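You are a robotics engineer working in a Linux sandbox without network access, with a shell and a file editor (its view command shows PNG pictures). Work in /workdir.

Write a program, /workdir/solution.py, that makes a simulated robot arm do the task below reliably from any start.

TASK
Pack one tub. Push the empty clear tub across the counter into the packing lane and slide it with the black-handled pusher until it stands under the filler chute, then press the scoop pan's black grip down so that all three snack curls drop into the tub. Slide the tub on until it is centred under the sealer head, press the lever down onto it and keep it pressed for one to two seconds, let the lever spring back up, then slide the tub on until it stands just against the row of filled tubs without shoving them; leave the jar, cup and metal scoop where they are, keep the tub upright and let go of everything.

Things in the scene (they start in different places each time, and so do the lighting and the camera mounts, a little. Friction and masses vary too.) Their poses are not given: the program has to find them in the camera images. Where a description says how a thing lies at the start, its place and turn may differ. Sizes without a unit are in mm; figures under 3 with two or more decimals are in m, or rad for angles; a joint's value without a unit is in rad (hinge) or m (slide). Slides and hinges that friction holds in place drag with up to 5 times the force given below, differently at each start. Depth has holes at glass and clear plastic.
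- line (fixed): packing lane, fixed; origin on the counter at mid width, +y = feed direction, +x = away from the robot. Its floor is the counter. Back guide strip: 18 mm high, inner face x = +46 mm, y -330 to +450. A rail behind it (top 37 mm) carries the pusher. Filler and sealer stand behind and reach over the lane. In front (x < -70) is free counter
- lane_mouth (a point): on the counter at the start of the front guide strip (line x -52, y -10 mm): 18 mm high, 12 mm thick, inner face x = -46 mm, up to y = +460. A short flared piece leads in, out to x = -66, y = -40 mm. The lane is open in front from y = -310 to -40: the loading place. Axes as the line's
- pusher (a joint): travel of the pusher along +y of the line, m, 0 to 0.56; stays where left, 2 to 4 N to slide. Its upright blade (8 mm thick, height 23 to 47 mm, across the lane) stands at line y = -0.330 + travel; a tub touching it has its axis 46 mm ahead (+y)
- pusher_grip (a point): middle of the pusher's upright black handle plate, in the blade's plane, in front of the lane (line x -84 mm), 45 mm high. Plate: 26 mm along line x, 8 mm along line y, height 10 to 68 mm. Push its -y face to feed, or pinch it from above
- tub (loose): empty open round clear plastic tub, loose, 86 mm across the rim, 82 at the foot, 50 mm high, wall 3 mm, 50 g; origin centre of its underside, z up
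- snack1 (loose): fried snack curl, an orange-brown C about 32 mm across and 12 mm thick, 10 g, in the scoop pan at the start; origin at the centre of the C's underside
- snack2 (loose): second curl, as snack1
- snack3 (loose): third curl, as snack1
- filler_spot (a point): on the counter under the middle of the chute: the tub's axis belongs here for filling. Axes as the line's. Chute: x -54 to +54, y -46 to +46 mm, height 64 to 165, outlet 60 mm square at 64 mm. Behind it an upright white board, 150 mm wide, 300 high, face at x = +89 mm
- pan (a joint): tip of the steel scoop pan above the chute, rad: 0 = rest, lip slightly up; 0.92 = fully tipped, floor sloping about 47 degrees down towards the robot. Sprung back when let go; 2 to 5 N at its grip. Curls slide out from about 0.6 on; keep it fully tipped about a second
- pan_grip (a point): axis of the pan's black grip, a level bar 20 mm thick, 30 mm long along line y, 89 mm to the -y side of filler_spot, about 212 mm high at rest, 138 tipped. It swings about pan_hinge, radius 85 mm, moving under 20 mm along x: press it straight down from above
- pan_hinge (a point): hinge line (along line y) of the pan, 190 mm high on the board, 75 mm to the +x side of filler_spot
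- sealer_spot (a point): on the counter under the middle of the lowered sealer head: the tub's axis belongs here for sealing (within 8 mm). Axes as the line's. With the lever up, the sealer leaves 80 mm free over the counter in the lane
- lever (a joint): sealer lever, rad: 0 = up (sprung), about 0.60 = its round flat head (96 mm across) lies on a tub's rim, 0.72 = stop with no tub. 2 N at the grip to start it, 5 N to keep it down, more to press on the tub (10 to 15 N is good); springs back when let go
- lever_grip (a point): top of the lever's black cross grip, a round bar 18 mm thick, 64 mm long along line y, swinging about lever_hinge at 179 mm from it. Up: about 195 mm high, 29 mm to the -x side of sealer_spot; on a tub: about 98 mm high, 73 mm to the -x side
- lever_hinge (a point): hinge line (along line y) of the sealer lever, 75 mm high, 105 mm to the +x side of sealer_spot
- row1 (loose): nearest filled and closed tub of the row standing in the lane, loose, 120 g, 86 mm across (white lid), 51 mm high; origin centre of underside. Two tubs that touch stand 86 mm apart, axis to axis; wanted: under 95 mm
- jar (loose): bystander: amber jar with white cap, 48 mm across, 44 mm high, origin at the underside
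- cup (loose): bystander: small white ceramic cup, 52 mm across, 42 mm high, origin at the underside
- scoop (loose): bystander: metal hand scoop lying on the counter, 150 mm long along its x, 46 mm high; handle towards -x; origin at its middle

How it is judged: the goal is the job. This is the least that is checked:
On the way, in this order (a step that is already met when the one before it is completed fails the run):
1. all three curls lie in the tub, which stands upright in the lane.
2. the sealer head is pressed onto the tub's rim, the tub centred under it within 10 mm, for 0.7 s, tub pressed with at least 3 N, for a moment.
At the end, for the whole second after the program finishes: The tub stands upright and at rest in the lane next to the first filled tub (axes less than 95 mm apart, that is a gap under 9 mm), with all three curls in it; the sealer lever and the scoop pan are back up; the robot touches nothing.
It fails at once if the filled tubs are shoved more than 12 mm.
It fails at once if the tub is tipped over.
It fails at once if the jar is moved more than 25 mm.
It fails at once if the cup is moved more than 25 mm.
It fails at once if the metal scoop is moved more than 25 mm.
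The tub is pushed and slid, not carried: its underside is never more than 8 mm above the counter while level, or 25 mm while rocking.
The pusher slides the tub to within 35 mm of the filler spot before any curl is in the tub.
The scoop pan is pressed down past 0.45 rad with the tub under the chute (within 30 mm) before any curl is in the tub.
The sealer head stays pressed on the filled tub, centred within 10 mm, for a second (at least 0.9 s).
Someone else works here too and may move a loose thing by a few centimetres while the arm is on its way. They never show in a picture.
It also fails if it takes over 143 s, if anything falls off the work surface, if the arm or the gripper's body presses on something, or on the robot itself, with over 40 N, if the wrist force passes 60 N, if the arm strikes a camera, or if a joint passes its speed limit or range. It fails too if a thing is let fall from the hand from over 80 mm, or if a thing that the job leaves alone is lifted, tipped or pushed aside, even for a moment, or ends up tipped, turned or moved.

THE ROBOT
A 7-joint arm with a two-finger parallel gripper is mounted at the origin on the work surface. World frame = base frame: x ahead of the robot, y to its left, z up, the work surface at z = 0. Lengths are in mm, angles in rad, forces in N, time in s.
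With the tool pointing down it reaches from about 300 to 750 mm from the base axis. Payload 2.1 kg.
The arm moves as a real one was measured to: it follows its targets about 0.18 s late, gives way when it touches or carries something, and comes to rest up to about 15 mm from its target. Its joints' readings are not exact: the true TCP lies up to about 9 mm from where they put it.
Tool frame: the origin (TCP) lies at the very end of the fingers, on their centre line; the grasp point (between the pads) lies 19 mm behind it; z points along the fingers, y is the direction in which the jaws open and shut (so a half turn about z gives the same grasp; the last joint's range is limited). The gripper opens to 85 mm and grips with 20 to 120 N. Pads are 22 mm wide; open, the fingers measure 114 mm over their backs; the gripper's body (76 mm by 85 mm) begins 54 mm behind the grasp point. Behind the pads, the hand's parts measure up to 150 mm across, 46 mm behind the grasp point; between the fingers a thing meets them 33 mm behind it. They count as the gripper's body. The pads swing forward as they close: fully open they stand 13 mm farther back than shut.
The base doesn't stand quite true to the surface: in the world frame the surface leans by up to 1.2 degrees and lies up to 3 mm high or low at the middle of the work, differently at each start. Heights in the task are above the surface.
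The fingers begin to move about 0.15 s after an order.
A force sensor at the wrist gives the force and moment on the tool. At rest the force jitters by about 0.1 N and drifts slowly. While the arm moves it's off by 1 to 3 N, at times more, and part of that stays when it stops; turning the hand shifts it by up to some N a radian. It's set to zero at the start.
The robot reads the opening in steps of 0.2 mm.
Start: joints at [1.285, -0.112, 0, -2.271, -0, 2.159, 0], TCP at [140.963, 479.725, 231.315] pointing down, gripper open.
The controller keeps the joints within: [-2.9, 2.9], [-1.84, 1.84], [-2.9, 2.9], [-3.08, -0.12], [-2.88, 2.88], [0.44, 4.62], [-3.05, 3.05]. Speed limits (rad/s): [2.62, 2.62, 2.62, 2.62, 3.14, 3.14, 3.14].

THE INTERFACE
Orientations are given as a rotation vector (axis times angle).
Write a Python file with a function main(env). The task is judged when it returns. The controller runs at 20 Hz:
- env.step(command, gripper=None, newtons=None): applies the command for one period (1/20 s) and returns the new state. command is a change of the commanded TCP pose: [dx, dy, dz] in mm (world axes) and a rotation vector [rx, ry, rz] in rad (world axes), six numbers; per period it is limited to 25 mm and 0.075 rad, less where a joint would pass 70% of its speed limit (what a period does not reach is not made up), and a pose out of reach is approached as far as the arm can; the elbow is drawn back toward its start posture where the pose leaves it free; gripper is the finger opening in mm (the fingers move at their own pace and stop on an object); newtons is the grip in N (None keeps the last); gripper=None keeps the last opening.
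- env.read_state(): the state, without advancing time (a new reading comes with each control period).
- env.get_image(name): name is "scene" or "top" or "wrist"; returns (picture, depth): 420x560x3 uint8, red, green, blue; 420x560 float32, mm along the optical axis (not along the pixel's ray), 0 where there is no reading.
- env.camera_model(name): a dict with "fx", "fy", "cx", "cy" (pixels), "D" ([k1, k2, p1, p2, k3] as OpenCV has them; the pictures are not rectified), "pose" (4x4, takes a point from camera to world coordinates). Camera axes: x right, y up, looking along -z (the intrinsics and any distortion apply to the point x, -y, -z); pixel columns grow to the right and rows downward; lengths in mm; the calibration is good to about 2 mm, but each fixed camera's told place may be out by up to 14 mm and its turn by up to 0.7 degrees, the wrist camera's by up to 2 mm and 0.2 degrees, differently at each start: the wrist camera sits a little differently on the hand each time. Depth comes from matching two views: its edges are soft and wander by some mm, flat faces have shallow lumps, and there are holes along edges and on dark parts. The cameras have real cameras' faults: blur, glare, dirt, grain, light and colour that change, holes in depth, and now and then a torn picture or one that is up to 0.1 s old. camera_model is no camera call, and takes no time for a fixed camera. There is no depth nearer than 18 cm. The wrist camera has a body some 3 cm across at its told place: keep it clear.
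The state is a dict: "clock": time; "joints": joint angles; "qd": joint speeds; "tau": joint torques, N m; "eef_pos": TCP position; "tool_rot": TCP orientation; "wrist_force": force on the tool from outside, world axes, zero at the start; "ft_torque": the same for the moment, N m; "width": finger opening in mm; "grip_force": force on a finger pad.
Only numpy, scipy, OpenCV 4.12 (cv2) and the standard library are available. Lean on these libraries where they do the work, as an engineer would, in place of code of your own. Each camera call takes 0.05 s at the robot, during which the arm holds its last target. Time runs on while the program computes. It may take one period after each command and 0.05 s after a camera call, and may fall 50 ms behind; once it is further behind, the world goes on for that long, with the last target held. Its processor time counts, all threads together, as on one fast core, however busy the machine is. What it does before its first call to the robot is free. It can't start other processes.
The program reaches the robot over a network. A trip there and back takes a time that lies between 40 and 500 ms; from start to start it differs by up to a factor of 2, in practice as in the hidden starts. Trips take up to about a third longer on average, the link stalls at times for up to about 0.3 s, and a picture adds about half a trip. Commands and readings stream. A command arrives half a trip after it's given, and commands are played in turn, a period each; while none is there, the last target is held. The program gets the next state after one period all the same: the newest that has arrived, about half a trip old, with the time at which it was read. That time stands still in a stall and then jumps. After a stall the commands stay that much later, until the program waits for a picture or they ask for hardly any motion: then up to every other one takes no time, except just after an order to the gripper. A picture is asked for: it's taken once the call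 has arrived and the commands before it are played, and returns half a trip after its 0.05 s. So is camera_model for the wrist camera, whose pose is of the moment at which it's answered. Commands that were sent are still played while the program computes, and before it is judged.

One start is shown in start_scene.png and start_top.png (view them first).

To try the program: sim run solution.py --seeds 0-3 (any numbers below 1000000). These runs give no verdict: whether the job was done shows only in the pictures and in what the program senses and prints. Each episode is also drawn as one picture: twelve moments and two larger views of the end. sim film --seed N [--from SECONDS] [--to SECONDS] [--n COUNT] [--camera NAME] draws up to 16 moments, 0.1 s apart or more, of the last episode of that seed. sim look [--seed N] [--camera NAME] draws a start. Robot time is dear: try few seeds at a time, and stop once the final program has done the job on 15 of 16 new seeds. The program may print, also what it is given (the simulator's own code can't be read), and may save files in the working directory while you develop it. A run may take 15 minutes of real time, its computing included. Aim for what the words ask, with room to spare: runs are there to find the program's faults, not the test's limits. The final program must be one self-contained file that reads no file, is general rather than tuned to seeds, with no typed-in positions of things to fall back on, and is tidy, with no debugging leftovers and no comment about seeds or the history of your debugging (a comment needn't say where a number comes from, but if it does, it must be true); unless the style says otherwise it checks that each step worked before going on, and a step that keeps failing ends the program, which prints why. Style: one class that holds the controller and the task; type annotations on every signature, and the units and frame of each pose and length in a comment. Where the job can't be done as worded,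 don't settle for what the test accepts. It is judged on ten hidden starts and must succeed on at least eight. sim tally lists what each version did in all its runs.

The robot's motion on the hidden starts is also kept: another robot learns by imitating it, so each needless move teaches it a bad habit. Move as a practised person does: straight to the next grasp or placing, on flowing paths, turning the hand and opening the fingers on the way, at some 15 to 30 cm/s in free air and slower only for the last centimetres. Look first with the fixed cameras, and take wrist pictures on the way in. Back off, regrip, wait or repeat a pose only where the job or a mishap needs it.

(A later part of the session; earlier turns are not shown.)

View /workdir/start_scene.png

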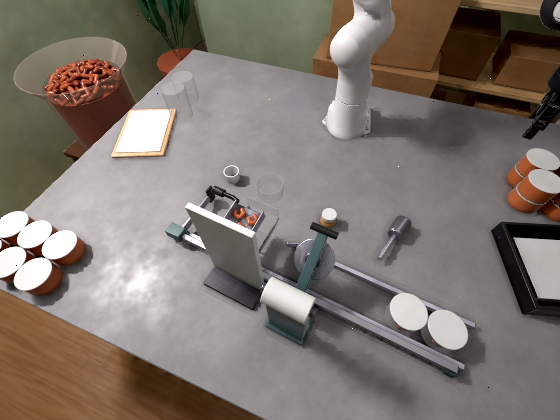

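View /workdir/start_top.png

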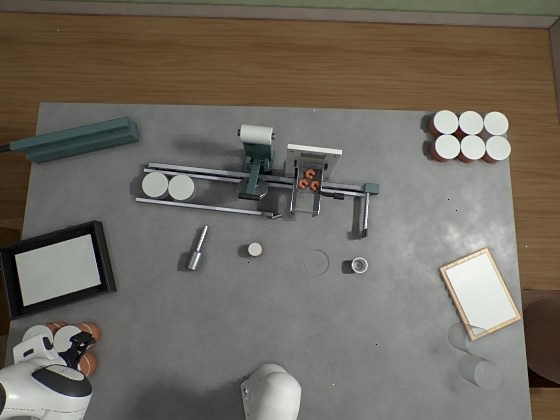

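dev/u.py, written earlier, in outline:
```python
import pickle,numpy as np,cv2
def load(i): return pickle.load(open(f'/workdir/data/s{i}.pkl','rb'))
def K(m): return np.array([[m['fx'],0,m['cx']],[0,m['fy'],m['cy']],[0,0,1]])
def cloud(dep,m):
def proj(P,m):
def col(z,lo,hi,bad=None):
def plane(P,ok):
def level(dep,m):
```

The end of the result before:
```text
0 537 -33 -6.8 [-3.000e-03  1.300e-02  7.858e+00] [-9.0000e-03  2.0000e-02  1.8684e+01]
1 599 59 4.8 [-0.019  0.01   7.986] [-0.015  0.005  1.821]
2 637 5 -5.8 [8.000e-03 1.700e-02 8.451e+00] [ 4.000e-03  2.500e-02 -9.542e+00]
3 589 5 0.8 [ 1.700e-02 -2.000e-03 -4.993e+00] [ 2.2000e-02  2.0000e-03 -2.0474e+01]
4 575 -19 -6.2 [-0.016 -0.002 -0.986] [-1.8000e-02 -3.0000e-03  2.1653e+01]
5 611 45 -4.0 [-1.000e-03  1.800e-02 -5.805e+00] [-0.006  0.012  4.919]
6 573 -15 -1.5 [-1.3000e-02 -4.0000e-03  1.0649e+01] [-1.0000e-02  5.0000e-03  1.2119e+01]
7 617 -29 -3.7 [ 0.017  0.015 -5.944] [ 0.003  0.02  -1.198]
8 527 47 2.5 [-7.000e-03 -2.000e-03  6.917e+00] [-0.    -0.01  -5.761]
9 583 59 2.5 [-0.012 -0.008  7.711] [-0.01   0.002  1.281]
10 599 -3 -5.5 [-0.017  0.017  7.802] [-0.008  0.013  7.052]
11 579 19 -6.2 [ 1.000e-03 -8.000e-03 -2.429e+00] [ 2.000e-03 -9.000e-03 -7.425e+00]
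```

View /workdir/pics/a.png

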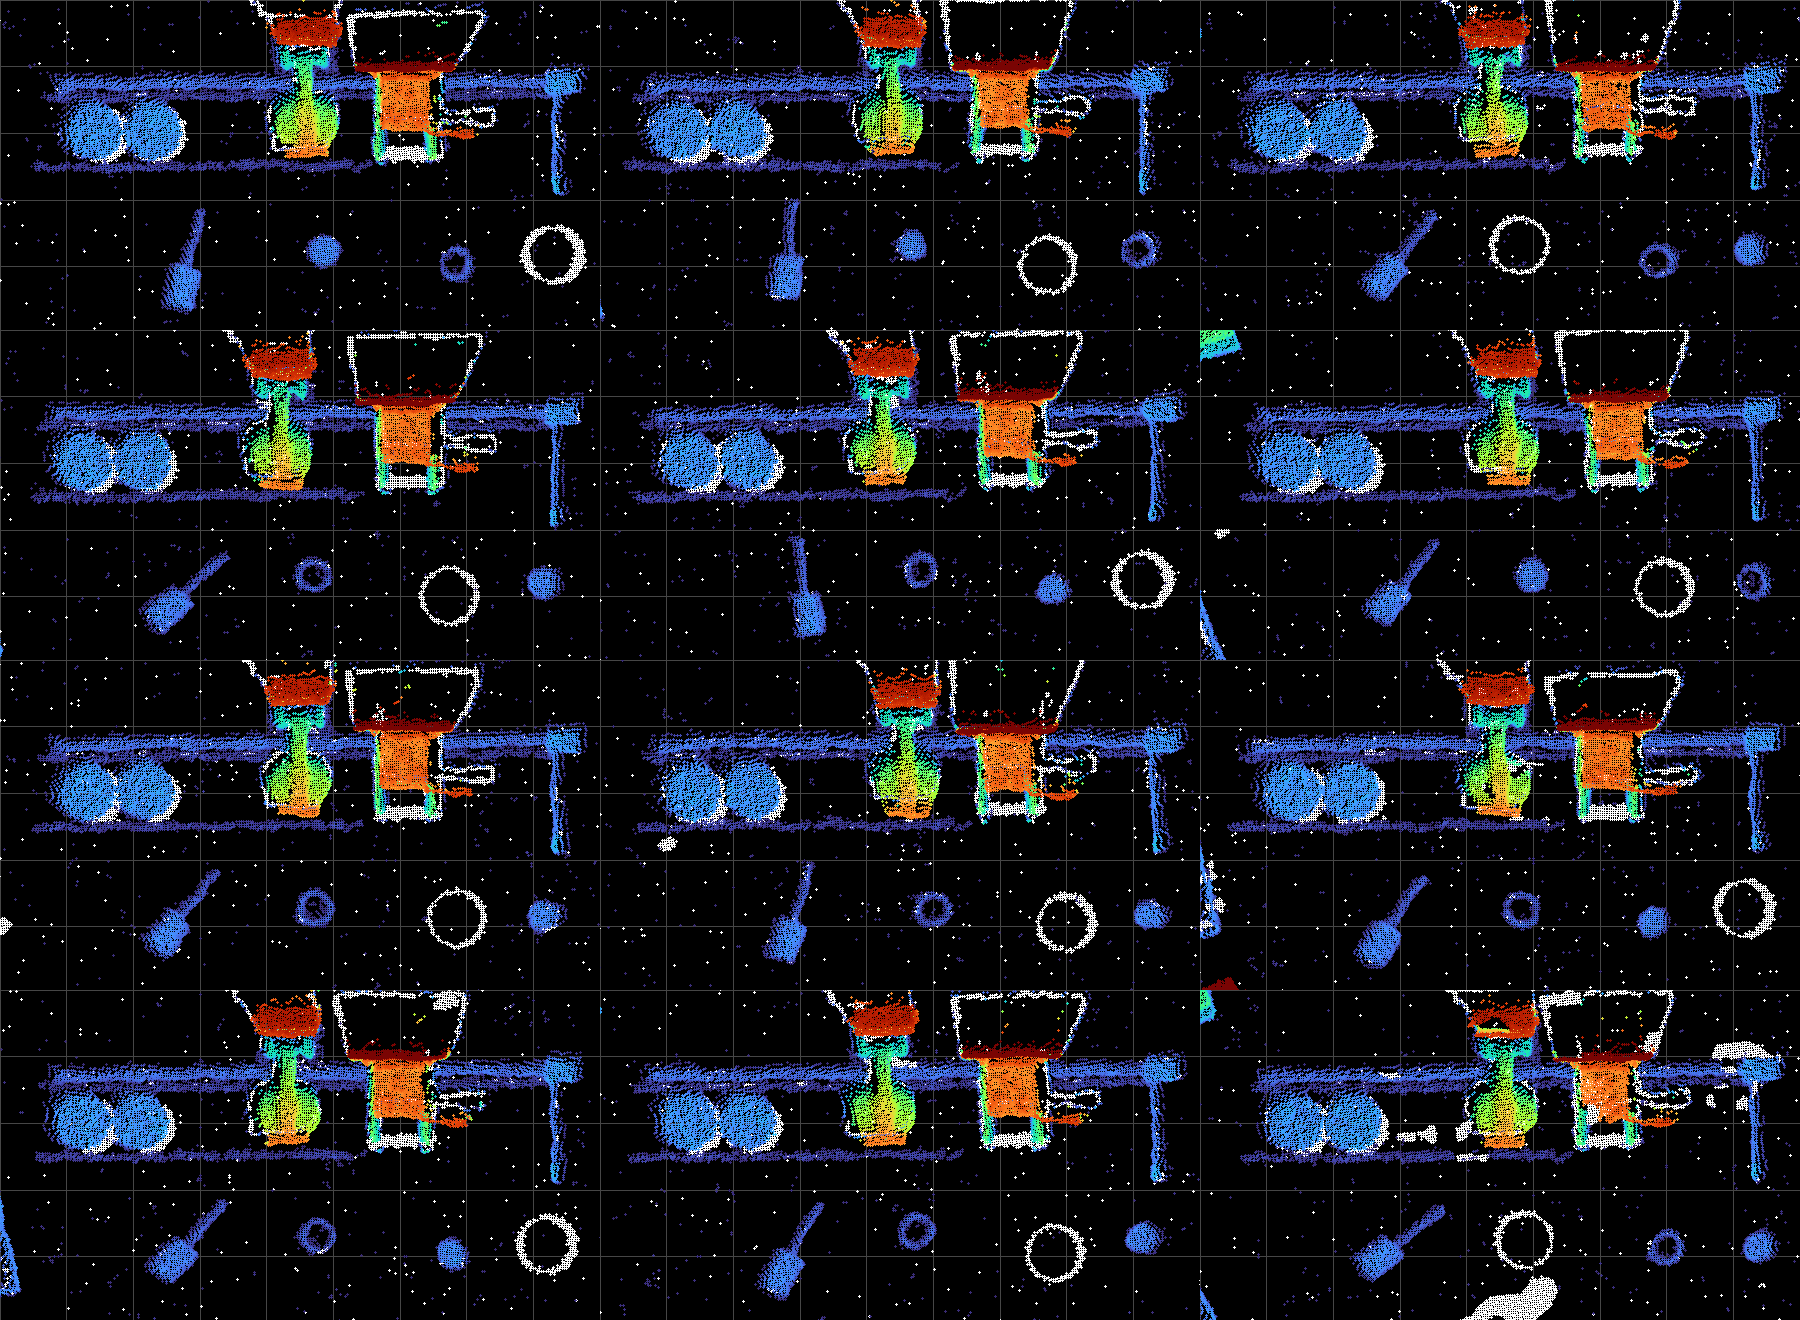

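```bash
cd /workdir; (cat dev/u.py; cat <<'E'
from scipy.spatial.transform import Rotation as Ro
def main(env):
    m=env.camera_model('top');im,dep=env.get_image('top');P,c=level(dep,m);x,y,a=fitline(P,dep)
    L=Ro.from_euler('z',a);s=env.read_state();S={'p':s['eef_pos'].copy(),'r':Ro.from_rotvec(s['tool_rot'])};log=[];pics=[]
    def step(p,r,g=None):
        s=env.step(np.r_[p-S['p'],(r*S['r'].inv()).as_rotvec()],g);S['p']=p;S['r']=r;log.append((p,r.as_rotvec(),s))
    def go(q,tilt,T,g=None,hold=15,lin=False):
        p1=L.apply(q)+[x,y,0];r1=L*Ro.from_euler('y',-np.radians(tilt))*Ro.from_euler('x',np.pi);p0,r0=S['p'],S['r'];w=(r1*r0.inv()).as_rotvec()
        for t in np.linspace(0,1,int(T*20)+1)[1:]:
            u=t if lin else t*t*(3-2*t);step(p0+(p1-p0)*u,Ro.from_rotvec(w*u)*r0,g)
        for _ in range(hold):step(p1,r1)
    def pic():
        i=env.get_image('wrist');s=env.read_state();pics.append((i,env.camera_model('wrist'),s,env.read_state()))
    go([-130,170,300],0,2.5);pic()
    go([-150,-140,300],0,1.6);pic()
    go([-180,-150,130],20,1.5);pic()
    go([-84,-330,110],20,1.5,40);pic()
    go([-84,-150,110],20,1.6);pic()
    go([-84,-140,110],20,2,lin=True)
    go([-84,170,110],20,2);pic()
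    go([-84,50,260],20,1.5,0);pic()
    go([-20,-200,260],0,1.5,0);pic()
    pickle.dump((log,pics,(x,y,a)),open('/workdir/data/e_%d.pkl'%x,'wb'))
E
) > dev/ex.py; sim run dev/ex.py --seeds 2-3; ls data pics
cat > dev/v4.py <<'E'
from u import *
from scipy.spatial.transform import Rotation as Ro
np.set_printoptions(precision=2,suppress=True,linewidth=170)
import glob
for f in sorted(glob.glob('data/e_*')):
    log,pics,ln=pickle.load(open(f,'rb'));ims=[]
    for (im,dep),m,s,s2 in pics:
        T=np.eye(4);T[:3,:3]=Ro.from_rotvec(s2['tool_rot']).as_matrix();T[:3,3]=s2['eef_pos'];M=np.linalg.inv(T)@m['pose']
        P=cloud(dep,m);c=plane(P,(dep>0)&(abs(P[...,2])<40));h=P[...,2]-P[...,:2]@c[:2]-c[2]
        print(M[:3,3],np.degrees(Ro.from_matrix(M[:3,:3]).as_rotvec()),s['clock'],s2['clock'],'plane',c[:2]*1000,(c@[500,0,1]).round(1))
        ims+=[im[:,:,::-1],col(h,-10,60,dep==0)]
ims+=[ims[0]*0]*(-len(ims)%4)
cv2.imwrite('pics/a.png',cv2.resize(np.vstack([np.hstack(ims[i:i+4]) for i in range(0,len(ims),4)]),None,fx=.85,fy=.85,interpolation=3))
for k,(p,r,s) in enumerate(log):
    if k%5==0:print(k,s['clock'],p,s['eef_pos']-p,np.degrees((Ro.from_rotvec(s['tool_rot'])*Ro.from_rotvec(r).inv()).as_rotvec()),s['wrist_force'],s['width'])
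E
python3 dev/v4.py
```

View /workdir/pics/a.png

```text
seed 2: ran (33.56 s, 0.54 s of it while the program computed)
  peaks (forces smoothed over 0.04 s; joint_speed as a share of its limit): {'wrist_N': 1.08, 'joint_speed': 0.31}
seed 3: ran (36.09 s, 0.41 s of it while the program computed)
  peaks (forces smoothed over 0.04 s; joint_speed as a share of its limit): {'wrist_N': 1.0, 'joint_speed': 0.42}
seed 2 drawn, picture: /workdir/pics/film_14_2.png
seed 3 drawn, picture: /workdir/pics/film_14_3.png
2 run
data:
e_587.pkl
e_637.pkl
s0.pkl
s1.pkl
s10.pkl
s11.pkl
s2.pkl
s3.pkl
s4.pkl
s5.pkl
s6.pkl
s7.pkl
s8.pkl
s9.pkl

pics:
a.png
all_scene.png
all_top.png
b.png
film_14_2.png
film_14_3.png
look_1.png
[ -70.48   -9.49 -142.03] [ 118.57 -118.55  -16.94] 5.0917 5.5917 plane [ 36.16 -10.76] 5.6
[ -70.48   -9.5  -142.02] [ 118.57 -118.55  -16.93] 8.7833 9.3417 plane [ 23.61 -16.59] -1.1
[ -70.48   -9.5  -142.02] [ 118.57 -118.55  -16.93] 12.4417 12.9917 plane [27.7  -0.18] 1.5
[ -70.48   -9.49 -142.02] [ 118.57 -118.55  -16.93] 16.1833 16.7083 plane [22.3  -2.18] -0.7
[ -70.48   -9.49 -142.02] [ 118.57 -118.55  -16.93] 19.9583 20.475 plane [27.68 -1.72] 0.9
[ -70.47   -9.49 -142.03] [ 118.57 -118.55  -16.93] 26.9667 27.45 plane [33.05  2.4 ] 2.4
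[ -70.48   -9.5  -142.02] [ 118.57 -118.55  -16.93] 30.4583 31.025 plane [30.81 -2.01] 3.2
[ -70.47   -9.5  -142.03] [ 118.57 -118.55  -16.93] 34.0917 34.5667 plane [ 25.4  -12.39] -1.0
[ -70.48   -9.5  -142.03] [ 118.57 -118.55  -16.94] 4.7333 5.2 plane [17.88  2.8 ] 5.3
[ -70.48   -9.49 -142.02] [ 118.57 -118.55  -16.93] 8.2083 8.5667 plane [ 8.29 -5.27] 1.1
[ -70.48   -9.49 -142.03] [ 118.57 -118.55  -16.93] 11.5167 11.9583 plane [11.26 11.52] 3.7
[ -70.48   -9.48 -142.03] [ 118.57 -118.55  -16.93] 14.8583 15.2167 plane [7.22 9.29] 2.6
[ -70.47   -9.49 -142.03] [ 118.57 -118.55  -16.93] 18.2667 18.6167 plane [11.63  9.61] 3.1
[ -70.47   -9.49 -142.03] [ 118.57 -118.55  -16.93] 24.8333 25.2333 plane [17.06 12.56] 3.6
[ -70.47   -9.49 -142.03] [ 118.57 -118.55  -16.93] 28.2167 28.6167 plane [14.91  8.36] 4.5
[ -70.48   -9.49 -142.03] [ 118.57 -118.55  -16.93] 31.6917 32.0833 plane [ 8.5  -0.74] 0.8
0 0.9917 [141.59 479.77 232.25] [-0.45  0.35 -0.09] [-0.    0.    0.09] [ 0.07  0.05 -0.25] 85.407
5 1.2417 [156.35 468.38 234.86] [-15.21  11.74  -2.71] [ 0.   -0.    3.14] [0.1  0.17 0.13] 85.407
10 1.4417 [188.56 443.51 240.57] [-47.33  36.57  -8.42] [ 0.01 -0.01  9.79] [-0.19  0.08 -0.08] 85.407
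15 1.75 [233.64 408.72 248.56] [-81.17  67.93 -16.34] [ 0.06  0.05 17.55] [-0.49 -0.27 -0.34] 85.407
20 1.9917 [286.98 367.55 258.01] [-107.06   95.91  -22.91] [ 0.15  0.23 23.8 ] [-1.41  0.82 -0.74] 85.407
25 2.2333 [343.99 323.54 268.12] [-123.48  110.54  -25.22] [ 0.44  0.58 27.51] [-0.73  0.62 -0.47] 85.407
30 2.45 [400.09 280.24 278.06] [-134.58  118.65  -26.38] [ 0.64  0.52 30.2 ] [-0.85 -0.31 -0.21] 85.407
35 2.7333 [450.67 241.19 287.02] [-123.73  104.19  -26.76] [ 0.89  0.31 27.73] [ 0.23  0.25 -1.43] 85.407
40 3.0 [491.15 209.95 294.2 ] [-109.88   83.79  -23.37] [ 1.41 -0.08 23.71] [-0.36 -1.01  0.24] 85.407
45 3.25 [516.94 190.05 298.77] [-86.87  60.21 -14.22] [ 1.57 -0.67 18.29] [-1.34 -1.06  0.15] 85.407
50 3.5 [523.89 184.68 300.  ] [-49.69  29.32  -8.52] [ 0.72 -0.99 10.8 ] [-0.88 -0.58  0.27] 85.407
55 3.7167 [523.89 184.68 300.  ] [-21.06   6.56  -4.59] [-0.1  -1.12  5.17] [-0.89 -1.41  0.38] 85.407
60 3.9583 [523.89 184.68 300.  ] [-3.94 -5.65 -2.38] [-0.35 -1.01  1.83] [-0.55 -0.89  0.02] 85.407
65 5.2167 [523.75 183.8  300.  ] [-1.17 -4.49 -1.68] [-0.55 -0.92  1.14] [-1.28 -0.53  0.02] 85.407
70 5.4083 [519.31 156.38 300.  ] [ 3.26 22.93 -1.69] [-0.55 -0.92  1.14] [-0.88 -0.41  0.2 ] 85.407
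75 5.725 [510.33 100.88 300.  ] [12.32 77.91 -1.71] [-0.56 -0.91  1.08] [-0.91 -0.44  0.27] 85.407
80 6.0 [499.08  31.35 300.  ] [ 26.97 130.93  -2.2 ] [-0.68 -0.55 -0.5 ] [-1.14  0.11 -0.18] 85.407
85 6.2167 [487.83 -38.18 300.  ] [ 38.74 161.15  -2.48] [-0.47 -0.06 -1.48] [-0.76  0.14 -0.28] 85.407
90 6.4917 [478.85 -93.68 300.  ] [ 37.08 139.2   -0.23] [-0.07  0.22 -2.04] [-0.62 -0.3   0.59] 85.407
95 6.75 [ 474.41 -121.1   300.  ] [26.63 91.99  0.85] [ 0.09  0.26 -2.16] [-0.3  -1.24 -0.07] 85.407
100 6.9917 [ 474.27 -121.98  300.  ] [15.55 41.67  0.55] [ 0.25  0.29 -2.05] [-1.14 -1.37  0.1 ] 85.407
105 7.2417 [ 474.27 -121.98  300.  ] [8.14 6.33 0.18] [ 0.33  0.3  -1.92] [-1.14 -1.66  0.24] 85.407
110 7.4417 [ 474.27 -121.98  300.  ] [ 6.21 -1.35  0.41] [ 0.26  0.29 -1.72] [-1.24 -0.98  0.07] 85.407
115 8.7667 [ 472.77 -122.32  291.74] [ 6.51 -1.4   9.64] [-0.47  1.35 -1.29] [-1.24 -0.6  -0.11] 85.407
120 8.9667 [ 467.61 -123.51  263.28] [11.67 -0.21 38.11] [-0.11  4.68 -1.3 ] [-1.12 -0.58 -0.07] 85.407
125 9.25 [ 460.4  -125.16  223.49] [18.63  0.52 73.17] [ 0.23  9.1  -1.31] [-0.76 -0.27  0.51] 85.407
130 9.525 [ 452.84 -126.9   181.81] [25.95 -0.98 86.57] [ 0.37 11.33 -1.34] [-1.09 -1.11 -0.24] 85.407
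135 9.775 [ 446.66 -128.32  147.68] [26.15 -2.41 81.36] [ 0.36 11.21 -1.26] [-1.12 -1.3  -0.07] 85.407
140 10.025 [ 443.55 -129.03  130.55] [19.18 -2.42 58.54] [ 0.14  9.06 -1.08] [-1.63  0.25  0.12] 85.407
145 10.2833 [ 443.45 -129.06  130.  ] [11.28  1.38 31.24] [ 0.25  4.5  -0.82] [-1.15 -0.58 -0.02] 85.407
150 10.475 [ 443.45 -129.06  130.  ] [ 3.91  1.33 11.7 ] [ 0.29  1.95 -0.87] [-1.93 -0.61 -0.83] 85.407
155 10.7417 [ 443.45 -129.06  130.  ] [-0.1  -1.14  0.09] [ 0.11  0.93 -0.9 ] [-1.38 -0.24 -0.47] 85.407
160 12.0917 [ 447.26 -138.21  129.03] [-3.06  9.01  1.43] [ 0.29  0.7  -0.71] [-1.25 -0.68  0.01] 85.407
165 12.4083 [ 460.37 -169.75  125.68] [-16.18  40.54   4.77] [ 0.29  0.7  -0.71] [-1.44 -0.51 -0.2 ] 85.407
170 12.65 [ 478.7  -213.84  121.  ] [-34.67  82.35   9.37] [ 0.48  0.47 -0.65] [-1.37  0.12  0.18] 61.50299999999999
175 12.825 [ 497.89 -260.02  116.09] [-52.12 112.51  13.65] [ 0.65  0.12 -0.91] [-1.42  0.67  0.34] 40.089
180 13.1417 [ 513.61 -297.84  112.08] [-51.28 104.33  14.61] [ 0.26 -0.52 -1.38] [-1.24 -0.14  0.28] 40.089
185 13.3833 [ 521.5  -316.82  110.07] [-40.73  84.24  13.15] [ 0.09 -0.46 -1.28] [-0.97 -0.51 -0.66] 40.089
190 13.65 [ 521.76 -317.43  110.  ] [-23.95  36.06   8.57] [-0.38  0.05 -1.24] [-1.08 -1.28  0.43] 40.089
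195 13.9 [ 521.76 -317.43  110.  ] [-11.69   8.16   3.57] [-0.58  0.44 -1.1 ] [-0.8  -0.9   0.18] 40.089
200 14.0917 [ 521.76 -317.43  110.  ] [-6.85  2.25  0.91] [-0.46  0.42 -1.14] [-0.93 -0.96 -0.13] 40.089
205 15.4167 [ 522.5  -309.73  110.  ] [-4.26 -2.94 -0.48] [ 0.44 -0.05 -0.92] [-1.36 -0.53 -0.23] 40.089
210 15.6583 [ 525.08 -282.88  110.  ] [ -6.85 -29.8   -0.48] [ 0.44 -0.05 -0.92] [-1.44 -0.53 -0.15] 40.089
215 15.9083 [ 528.77 -244.55  110.  ] [ -9.05 -65.33  -0.83] [ 0.43  0.01 -0.37] [-1.36 -0.49  0.06] 40.089
220 16.1667 [ 532.78 -202.94  110.  ] [ -3.82 -89.97  -2.08] [0.55 0.03 0.62] [-1.48 -1.05 -0.24] 40.089
225 16.4 [ 536.31 -166.25  110.  ] [ -0.98 -96.31  -5.8 ] [0.56 0.27 0.8 ] [-0.65 -1.23 -0.29] 40.089
230 16.6417 [ 538.58 -142.69  110.  ] [  1.77 -79.52  -5.7 ] [0.54 0.35 0.95] [-1.17 -0.88 -0.31] 40.089
235 16.7917 [ 539.01 -138.26  110.  ] [  3.47 -59.08  -5.22] [0.5  0.41 1.  ] [-1.49 -0.88 -0.23] 40.089
240 17.15 [ 539.01 -138.26  110.  ] [  6.14 -13.1   -4.93] [0.4  0.55 0.94] [-1.65  0.16 -0.23] 40.089
245 17.4167 [ 539.01 -138.26  110.  ] [ 5.74 -3.13 -4.77] [0.4  0.58 0.68] [-1.26 -0.25 -0.04] 40.089
250 18.65 [ 539.06 -137.76  110.  ] [ 5.97 -1.41 -4.71] [0.42 0.55 0.56] [-1.22 -0.43  0.03] 40.089
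255 18.9667 [ 539.18 -136.52  110.  ] [ 5.86 -2.63 -4.7 ] [0.42 0.55 0.56] [-1.17 -0.39 -0.04] 40.089
260 19.1333 [ 539.3  -135.27  110.  ] [ 5.77 -3.78 -4.7 ] [0.41 0.55 0.57] [-1.25 -0.47 -0.01] 40.089
265 19.4167 [ 539.42 -134.03  110.  ] [ 5.8  -4.05 -4.78] [0.41 0.56 0.58] [-1.25 -0.52 -0.24] 40.089
270 19.7167 [ 539.54 -132.78  110.  ] [ 5.81 -4.22 -4.78] [0.41 0.56 0.58] [-1.09 -0.83  0.02] 40.089
275 19.9417 [ 539.66 -131.54  110.  ] [ 5.8  -4.25 -4.78] [0.42 0.56 0.59] [-1.26 -0.31 -0.26] 40.089
280 20.175 [ 539.78 -130.3   110.  ] [ 5.8  -4.32 -4.76] [0.42 0.56 0.59] [-1.27 -0.6  -0.28] 40.089
285 20.475 [ 539.9  -129.05  110.  ] [ 5.82 -4.06 -4.76] [0.42 0.57 0.59] [-1.19 -0.63 -0.11] 40.089
290 20.7083 [ 539.97 -128.3   110.  ] [ 5.85 -3.63 -4.77] [0.42 0.57 0.59] [-1.07 -0.49 -0.22] 40.089
295 20.9667 [ 539.97 -128.3   110.  ] [ 5.98 -2.32 -4.76] [0.42 0.58 0.59] [-1.15 -0.86  0.05] 40.089
300 21.2167 [ 539.97 -128.3   110.  ] [ 6.09 -1.08 -4.76] [0.42 0.58 0.59] [-1.43 -0.14 -0.08] 40.089
305 21.4417 [ 540.18 -126.07  110.  ] [ 5.88 -2.86 -4.75] [0.43 0.58 0.58] [-1.28 -0.63 -0.35] 40.089
310 21.7167 [ 542.38 -103.26  110.  ] [  3.65 -25.8   -4.74] [0.43 0.58 0.57] [-1.23 -0.77  0.1 ] 40.089
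315 21.95 [546.39 -61.65 110.  ] [ -0.36 -67.4   -4.75] [0.43 0.58 0.57] [-1.22 -0.56 -0.2 ] 40.089
320 22.1917 [551.51  -8.47 110.  ] [  -5.07 -116.67   -4.84] [0.37 0.64 0.56] [-1.49 -1.12  0.09] 40.089
325 22.4417 [557.05  49.05 110.  ] [  -7.68 -149.47   -4.99] [0.17 0.78 0.74] [-2.   -1.59 -0.17] 40.089
330 22.7083 [562.31 103.67 110.  ] [  -7.52 -151.01   -4.85] [0.09 0.82 1.2 ] [-1.49 -0.54  0.32] 40.089
335 22.9417 [566.59 148.18 110.  ] [ -10.11 -142.57   -4.97] [-0.    0.67  1.36] [-1.14 -0.84 -0.59] 40.089
340 23.2 [569.2  175.32 110.  ] [ -14.94 -109.21   -3.29] [0.41 0.12 1.43] [-0.92 -0.45 -0.17] 40.089
345 23.3833 [569.68 180.27 110.  ] [-15.27 -75.48   1.29] [0.59 0.   1.31] [-1.02  0.27  0.26] 40.089
350 23.7167 [569.68 180.27 110.  ] [-11.32 -20.85   2.89] [0.79 0.15 1.03] [-1.2  -0.2   0.38] 40.089
355 23.9667 [569.68 180.27 110.  ] [-8.23 -1.16  1.38] [0.83 0.27 0.84] [-1.68 -0.37 -0.39] 40.089
360 25.3667 [569.53 178.75 111.91] [-5.53 -0.64 -0.99] [0.55 0.17 0.58] [-1.35 -0.61  0.09] 40.089
365 25.625 [568.09 163.79 130.69] [ -4.09  14.32 -19.77] [0.55 0.17 0.58] [-1.33 -0.59 -0.1 ] 40.089
370 25.8583 [565.63 138.22 162.8 ] [ -1.36  39.49 -51.76] [0.55 0.15 0.54] [-1.19 -0.65 -0.31] 32.867999999999995
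375 26.1083 [562.79 108.67 199.91] [  4.65  62.62 -84.29] [ 0.35 -0.04 -0.13] [-1.6  -0.57 -0.69] 0.0
380 26.3333 [560.2   81.77 233.69] [ 12.66  73.22 -95.56] [ 0.08 -0.37 -0.83] [-1.38  0.49  0.01] 0.0
385 26.625 [558.5   64.17 255.8 ] [ 18.84  57.42 -72.86] [-0.24 -0.55 -1.26] [-0.69 -0.1   0.22] 0.0
390 26.85 [558.18  60.82 260.  ] [ 16.56  36.53 -45.67] [-0.41 -0.63 -1.32] [-1.28 -0.97  0.04] 0.0
395 27.1 [558.18  60.82 260.  ] [ 12.02  16.22 -21.67] [-0.48 -0.41 -1.23] [-1.1  -0.05 -0.42] 0.0
400 27.3667 [558.18  60.82 260.  ] [ 8.08  0.68 -2.65] [-0.51 -0.48 -1.19] [-1.92 -0.31  0.42] 0.0
405 28.7417 [558.69  57.57 260.  ] [ 6.78  2.42 -0.66] [-0.5  -0.65 -1.03] [-1.15 -0.51  0.11] 0.0
410 28.9917 [563.66  25.65 260.  ] [ 1.81 34.34 -0.65] [-0.76 -3.14 -1.02] [-1.2  -0.53 -0.07] 0.0
415 29.2 [572.17 -28.93 260.  ] [-6.75 88.79 -0.71] [-1.2  -7.38 -1.  ] [-1.38 -0.38  0.21] 0.0
420 29.4917 [582.   -92.02 260.  ] [-20.53 134.27  -4.39] [ -1.52 -10.63  -1.03] [-0.58  0.46 -0.54] 0.0
425 29.7333 [ 590.95 -149.44  260.  ] [-30.39 144.37  -0.97] [ -1.71 -11.9   -1.37] [-1.82  0.43  0.31] 0.0
430 29.9583 [ 596.81 -187.02  260.  ] [-31.1  126.3    1.63] [ -1.75 -10.8   -1.56] [-2.22 -1.5  -0.15] 0.0
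435 30.225 [ 597.92 -194.16  260.  ] [-23.14  68.42   1.35] [-1.55 -6.26 -1.59] [-1.83  0.33 -0.07] 0.0
440 30.4917 [ 597.92 -194.16  260.  ] [-13.92  18.49   0.22] [-1.36 -2.18 -1.49] [-1.13 -1.43  0.21] 0.0
445 30.6333 [ 597.92 -194.16  260.  ] [-9.76  2.99 -0.8 ] [-1.35 -0.9  -1.42] [-1.53 -1.42 -0.01] 0.0
```

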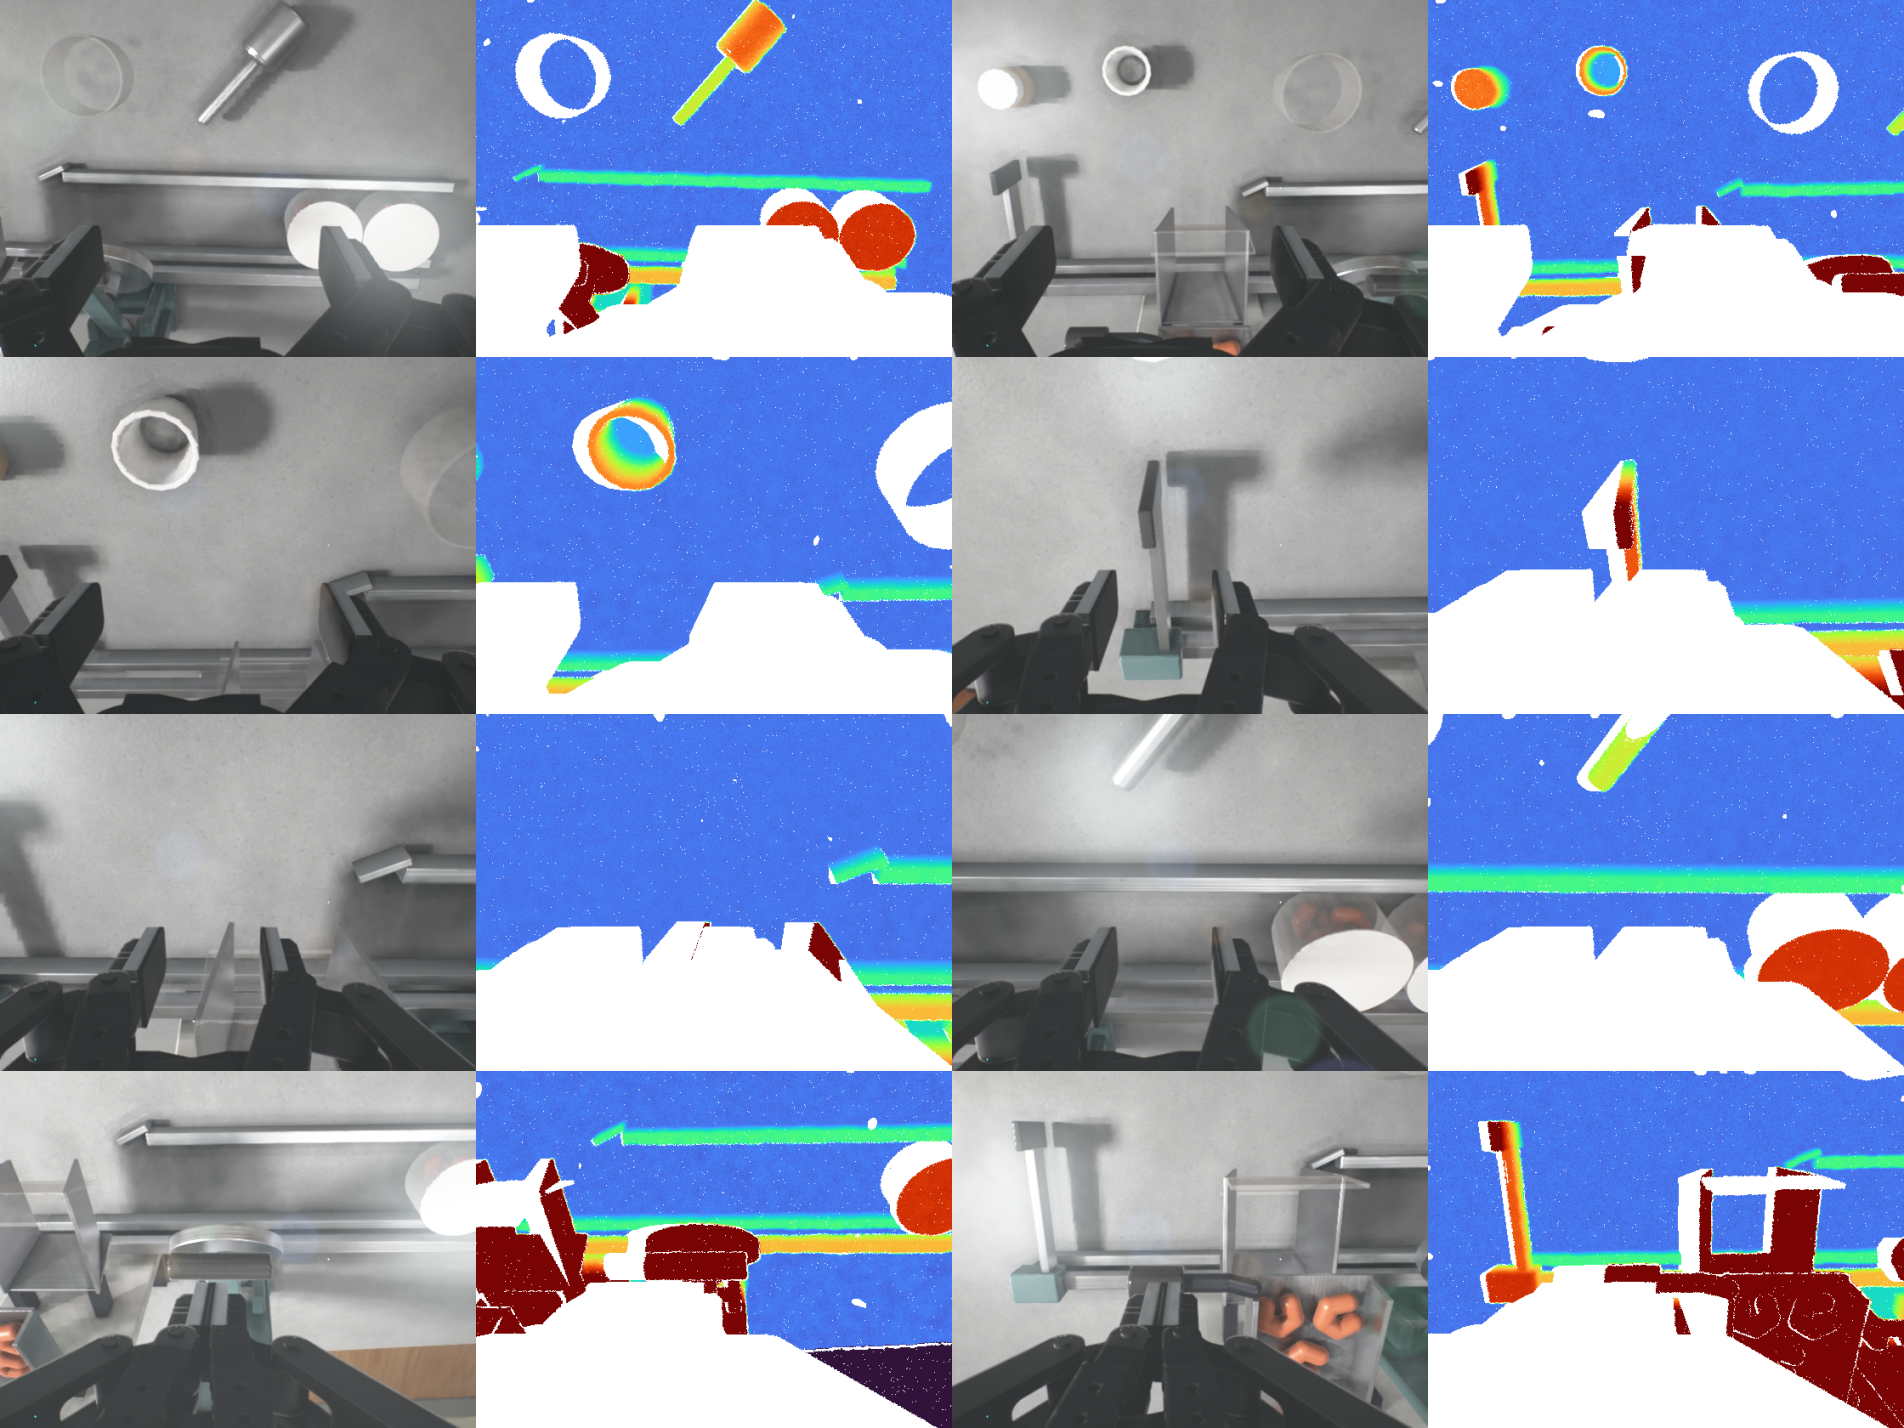

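```bash
cd /workdir; cat > dev/kin.py <<'E'
import numpy as np
from scipy.spatial.transform import Rotation as Ro
DH=[(0,.333,0),(0,0,-1),(0,.316,1),(.0825,0,1),(-.0825,.384,-1),(0,0,1),(.088,.107,1)]
def fk(q,tcp=None):
    T=np.eye(4);Z=[];O=[]
    for (a,d,al),t in zip(DH,q):
        ca,sa=(1,0) if al==0 else (0,al);c,s=np.cos(t),np.sin(t)
        T=T@np.array([[c,-s,0,a],[s*ca,c*ca,-sa,-sa*d],[s*sa,c*sa,ca,ca*d],[0,0,0,1]]);Z.append(T[:3,2]);O.append(T[:3,3])
    if tcp is None:return T
    Z=np.array(Z);return np.vstack([np.cross(Z,tcp/1000-np.array(O)).T,Z.T])
E
cat > dev/id.py <<'E'
from kin import *
import pickle,glob
np.set_printoptions(precision=2,suppress=True,linewidth=190)
for f in sorted(glob.glob('data/e_*')):
    log,pics,ln=pickle.load(open(f,'rb'))
    for k in (0,200,400):
        s=log[k][2];T=fk(s['joints']);print(T[:3,:3].T@(s['eef_pos']-T[:3,3]*1000))
    t=np.array([l[2]['clock'] for l in log]);Q=np.array([l[2]['joints'] for l in log])
    ks=list(np.where(np.diff(t)>.7)[0]+3)+[300]
    for k in ks:
        s=log[k][2];p,r=log[k-3][:2];J=fk(s['joints'],s['eef_pos'])
        e=np.r_[(s['eef_pos']-p)/1000,(Ro.from_rotvec(s['tool_rot'])*Ro.from_rotvec(r).inv()).as_rotvec()]
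        print(k,e*1000,'dq',np.linalg.pinv(J)@e*1000,'mv',((Q[k]-Q[k-14])*1000).round(0))
E
python3 dev/id.py
```

View /workdir/pics/film_14_2.png

```text
[  0.   -0.  173.4]
[  0.   -0.  173.4]
[ -0.   -0.  173.4]
67 [ -1.16  -3.8   -2.06  -1.74 -15.1   16.27] dq [ -1.84 -17.21  -0.83 -25.74 -12.39  22.12 -12.46] mv [-156.   68.   58.   80.   -0.  -22.   47.]
114 [ -2.48  -1.56   1.49 -17.46   3.58 -17.7 ] dq [ -5.53  -7.17  10.06  -3.76 -18.06  -4.37  29.1 ] mv [-224.    5.   65.    0.   -0.    0. -182.]
159 [  0.2   -0.48   0.93   6.23  11.61 -11.8 ] dq [-13.28   1.24  11.98  10.48  -9.02 -22.02  21.8 ] mv [  48.   45.  -73. -164.  197.  312. -213.]
204 [ -2.93   4.8   -1.83  10.11   0.91 -12.46] dq [  2.66  -7.15   1.84 -14.34   8.04   3.19   9.05] mv [-321.  202.  239.  248.   46.  -99.  -97.]
251 [ 5.98 -0.9  -4.68  9.41  6.72 10.55] dq [ -6.33  27.94   4.61  29.55  22.18 -15.27 -29.74] mv [ 40. -47.  51. -75. -64.  51. 147.]
361 [-5.2  -3.02  0.82  4.97  0.54  8.23] dq [ -5.94 -17.02   2.13 -23.54  26.08  12.45 -33.65] mv [161.  25. -61.  60. -90. -56. 193.]
406 [  1.44  -0.83  -4.97  -4.4   -4.64 -16.26] dq [-10.33  10.79  10.51  -5.79 -15.52  18.94  28.83] mv [  -3. -116.  -60.   10.   52. -119. -124.]
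300 [ 6.25 -1.16 -4.91  9.68  7.17 10.96] dq [ -6.69  29.43   4.38  30.97  23.45 -15.48 -32.17] mv [-2. -3. 10. -5. -8.  4. 14.]
[  0.   -0.  173.4]
[  0.   -0.  173.4]
[ -0.   -0.  173.4]
67 [ -1.31  -5.37  -1.68  -9.52 -16.09  19.85] dq [ -0.6  -18.31  -0.21 -28.62 -20.23  22.96 -12.31] mv [-121.   63.   72.   81.   13.  -28.   37.]
114 [  5.02  -1.73   1.39 -10.06   6.78 -22.32] dq [ -0.74  19.78   3.82  24.37  -5.15 -10.31  25.93] mv [-165.   -1.   78.   -4.   -1.   -0. -101.]
159 [  0.75  -0.15   0.46   5.04  12.22 -12.39] dq [-11.79   2.86  11.05  11.99 -12.99 -21.92  25.8 ] mv [   7.   43.   -8.  -99.  131.  203. -127.]
204 [ -3.5    4.76  -0.47   7.71  -0.93 -16.08] dq [  4.73 -11.63   0.48 -18.59   6.29   6.9   14.32] mv [-204.   96.  161.  124.    2.  -41.  -39.]
251 [ 6.03 -0.9  -4.71  7.25  9.59  9.85] dq [ -9.28  26.84   8.31  30.34  15.3  -16.49 -23.  ] mv [ 28. -17.  16. -29. -69.  20. 113.]
361 [-5.68 -2.15  0.92  9.6   2.99 10.09] dq [-14.94 -16.98  11.34 -24.46  23.84  12.52 -33.16] mv [122.  55. -37.  83. -31. -48. 120.]
406 [  7.29  -0.82  -0.66  -8.2   -6.92 -18.03] dq [ -5.83  20.6    6.33  18.55 -23.04   4.37  34.8 ] mv [ -55.  -87.    7.   -0.   48.  -80. -101.]
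300 [ 6.09 -1.08 -4.76  7.34 10.11 10.21] dq [ -9.8   27.31   8.45  30.94  15.82 -16.86 -24.66] mv [ -4.  -1.  10.  -3. -13.   2.  17.]
```

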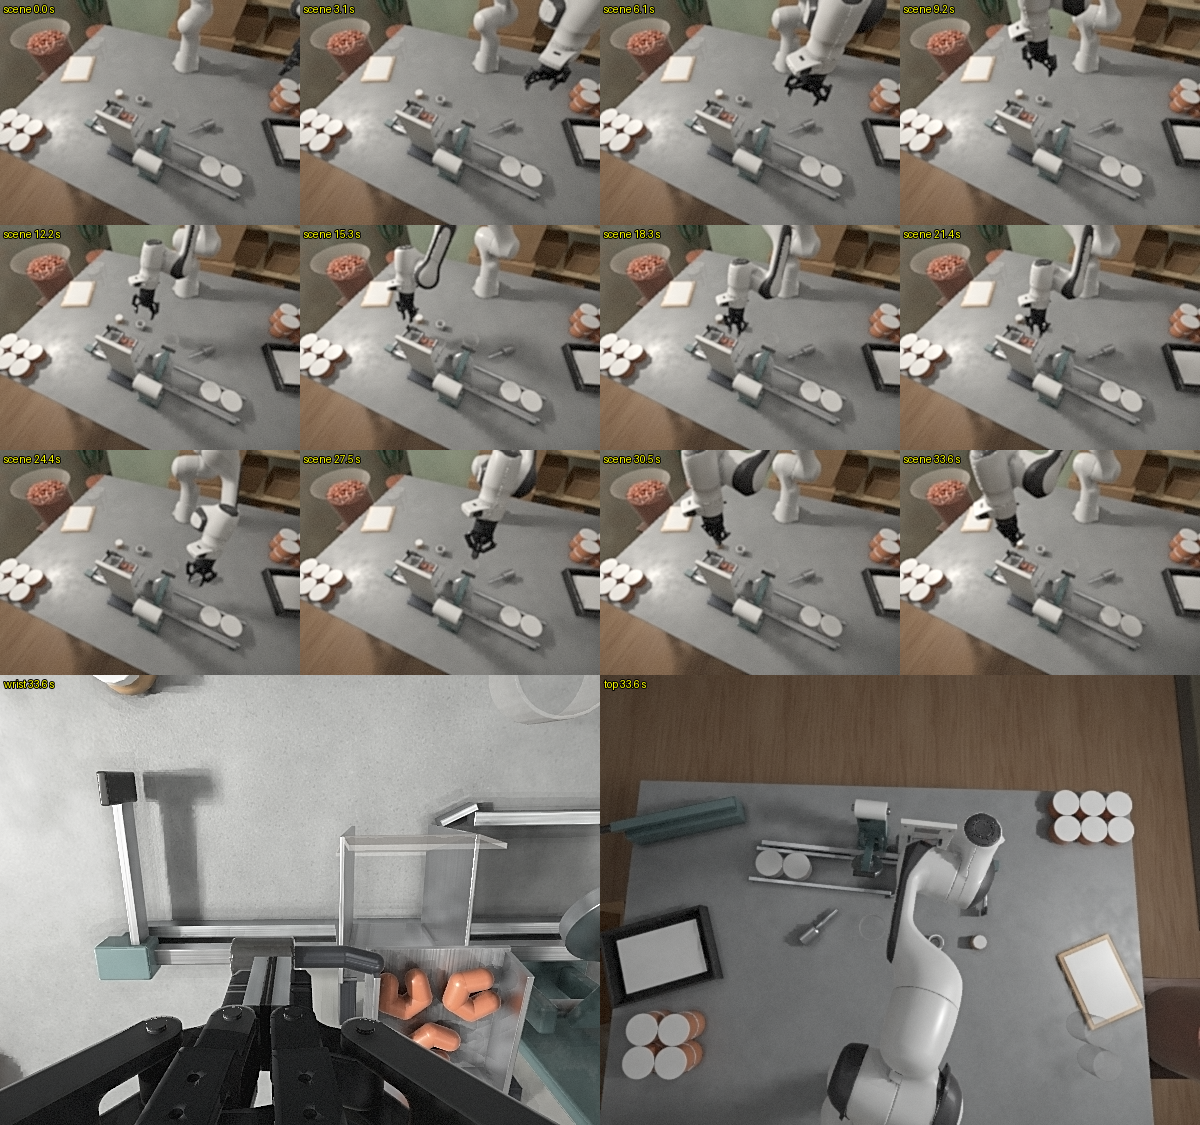

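```bash
cd /workdir; cat > dev/arm.py <<'E'
from kin import *
Q0=np.array([1.285,-0.112,0,-2.271,0,2.159,0])
def pose(q):
    T=fk(q);return T[:3,3]*1000+T[:3,2]*173.4,T[:3,:3]
def rv(R): return np.array([R[2,1]-R[1,2],R[0,2]-R[2,0],R[1,0]-R[0,1]])/2
class Arm:
    def __init__(s,x,q):
        s.q=q.copy();s.qd=q.copy();s.v=np.zeros(7);s.x=x;s.f=np.zeros(7)
    def step(s,p,R,ext=None):
        x=s.x
        for it in range(2):
            pp,RR=pose(s.qd);J=fk(s.qd,pp);Ji=np.linalg.pinv(J)
            s.qd=s.qd+Ji@np.r_[(p-pp)/1000,rv(R@RR.T)]+(np.eye(7)-Ji@J)@(Q0-s.qd)*x[12]*(it==0)
        pp,RR=pose(s.q);J=fk(s.q,pp)
        K=np.diag([40,30,50,25,35,25,10.])*x[7]+J.T@np.diag([x[8]]*3+[x[9]]*3)@J
        D=np.diag([4,6,5,5,3,2,1.])*x[10]+J.T@np.diag([37]*3+[2]*3)@J*x[11]
        M=np.diag([1.2,1.5,1.1,.9,.15,.15,.1]);h=.025
        A=np.linalg.inv(M/h+D+h*K)
        for _ in range(2):
            t=M@s.v/h+K@(s.qd-s.q)
            if ext is not None:t=t+J[:3].T@ext
            v=A@(t+s.f)
            for _ in range(6):
                for j in range(7):
                    n=min(max(s.f[j]-v[j]/A[j,j],-x[j]),x[j]);v=v+A[:,j]*(n-s.f[j]);s.f[j]=n
            s.v=v;s.q=s.q+h*v
        return pose(s.q)
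E
cat > dev/id2.py <<'E'
from arm import *
import pickle,glob
from scipy.optimize import least_squares
from multiprocessing import Pool
np.set_printoptions(precision=2,suppress=True,linewidth=190)
logs=[pickle.load(open(f,'rb'))[0] for f in sorted(glob.glob('data/e_*'))]
def res(lx,raw=False):
    x=np.exp(lx);out=[]
    for log in logs:
        a=Arm(x,log[0][2]['joints']);S=[];idx=[];t=0
        for k,(p,r,s) in enumerate(log):
            if k and s['clock']-t>.7:
                for _ in range(14): S.append((*a.step(*last),a.q))
            t=s['clock'];last=(p,Ro.from_rotvec(r).as_matrix());S.append((*a.step(*last),a.q));idx.append(len(S)-1)
        P=np.array([s[0] for s in S])
        for i,(p,r,s) in zip(idx,log):
            u=np.clip(i-np.arange(6,13,.1),0,None);Pi=np.stack([np.interp(u,np.arange(len(P)),P[:,c]) for c in range(3)],1)
            j=np.argmin(((Pi-s['eef_pos'])**2).sum(1));n=int(round(u[j]))
            out.append(np.r_[s['eef_pos']-Pi[j],100*rv(Ro.from_rotvec(s['tool_rot']).as_matrix()@S[n][1].T),10*(s['joints'][2]-S[n][2][2])])
    return np.array(out) if raw else np.ravel(out)
if __name__=='__main__':
    x=np.log([1,1,1,1,1,.6,.6,1,750,15,1,1,.05]);pool=Pool(4)
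    x0=x.copy();x0[:7]=-9;print('nofric',np.sqrt((res(x0,1)**2).mean(0)))
    print(np.sqrt((res(x,1)**2).mean(0)))
    def jac(x):
        R=pool.map(res,[x]+[x+.04*e for e in np.eye(len(x))]);return (np.array(R[1:])-R[0]).T/.04
    r=least_squares(res,x,jac,loss='soft_l1',max_nfev=14);print(np.exp(r.x).round(3).tolist());print(np.sqrt((res(r.x,1)**2).mean(0)),abs(res(r.x,1)).max(0))
E
time OMP_NUM_THREADS=1 OPENBLAS_NUM_THREADS=1 python3 dev/id2.py
```

```text
nofric [5.62 4.37 3.9  1.31 1.26 1.56 8.45]
[4.23 3.41 3.51 1.41 1.36 1.42 8.49]
[0.142, 1.204, 1.57, 1.595, 1.289, 0.901, 0.71, 1.149, 544.335, 26.854, 1.356, 1.501, 0.124]
[2.54 1.81 3.34 1.31 0.89 1.07 8.3 ] [17.33 10.5  17.93  6.    3.79  3.54 18.42]

real	1m6.939s
user	3m14.645s
sys	0m0.104s
```

```bash
cd /workdir; cat > dev/t.py <<'E'
from arm import *
import pickle
np.set_printoptions(precision=2,suppress=True,linewidth=190)
log=pickle.load(open('data/e_637.pkl','rb'))[0]
A=[Arm(np.array([.01]*7+[1,750,15,1,1,g]),log[0][2]['joints']) for g in (0.002,.01)]
for k,(p,r,s) in enumerate(log[:-10]):
    for a in A:a.step(p,Ro.from_rotvec(r).as_matrix())
    if k%20==0:print(k,log[k+9][2]['joints'],A[0].q[[0,2]],A[1].q[[0,2]])
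E
python3 dev/t.py
```

```text
0 [ 1.29 -0.11 -0.   -2.27 -0.    2.16 -0.  ] [ 1.28 -0.  ] [ 1.28 -0.  ]
20 [ 1.12 -0.2  -0.12 -2.31 -0.01  2.11  0.11] [ 1.1  -0.15] [ 1.1  -0.15]
40 [ 0.75 -0.14 -0.3  -2.14 -0.04  2.03  0.35] [ 0.83 -0.4 ] [ 0.83 -0.4 ]
60 [ 0.57 -0.02 -0.24 -1.99 -0.02  1.98  0.42] [ 0.79 -0.45] [ 0.79 -0.45]
80 [ 0.42 -0.1  -0.27 -2.07 -0.03  1.97  0.29] [ 0.68 -0.55] [ 0.68 -0.56]
100 [ 0.14 -0.19 -0.37 -2.16 -0.07  1.97 -0.07] [ 0.54 -0.74] [ 0.55 -0.74]
120 [ 0.02 -0.2  -0.26 -2.25 -0.07  2.09 -0.09] [ 0.53 -0.73] [ 0.53 -0.73]
140 [-0.05 -0.21 -0.25 -2.75  0.02  2.85 -0.21] [ 0.43 -0.84] [ 0.42 -0.83]
160 [-0.04 -0.18 -0.26 -2.8   0.13  2.95 -0.32] [ 0.44 -0.86] [ 0.41 -0.82]
180 [-0.15  0.13 -0.34 -2.43  0.57  2.84 -0.88] [ 1.84 -2.4 ] [ 1.84 -2.4 ]
200 [-0.37  0.24 -0.17 -2.28  0.57  2.79 -0.94] [ 1.69 -2.3 ] [ 1.61 -2.24]
220 [-0.33  0.2  -0.07 -2.37  0.48  2.87 -0.75] [ 1.78 -2.24] [ 1.66 -2.14]
240 [-0.21  0.14 -0.02 -2.47  0.3   2.94 -0.42] [ 1.93 -2.25] [ 1.77 -2.11]
260 [-0.22  0.14 -0.01 -2.48  0.29  2.94 -0.41] [ 1.91 -2.23] [ 1.73 -2.08]
280 [-0.23  0.14  0.   -2.48  0.27  2.95 -0.39] [ 1.9  -2.21] [ 1.71 -2.05]
300 [-0.24  0.14  0.02 -2.48  0.25  2.95 -0.37] [ 1.88 -2.2 ] [ 1.69 -2.03]
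320 [-0.13  0.13  0.03 -2.5   0.04  2.97 -0.06] [ 2.14 -2.25] [ 1.91 -2.05]
340 [ 0.27  0.15 -0.03 -2.42 -0.38  2.89  0.68] [ 2.62 -2.34] [ 2.41 -2.12]
360 [ 0.37  0.2  -0.06 -2.36 -0.4   2.86  0.77] [ 2.6 -2.3] [ 2.36 -2.03]
380 [ 0.29 -0.03 -0.09 -2.36 -0.25  2.66  0.52] [ 2.14 -1.97] [ 1.56 -1.34]
400 [ 0.22 -0.15 -0.09 -2.36 -0.19  2.55  0.38] [ 2.28 -2.17] [ 1.35 -1.17]
420 [ 0.11 -0.09 -0.18 -2.24 -0.05  2.36  0.08] [ 2.06 -2.2 ] [ 1.4  -1.46]
```

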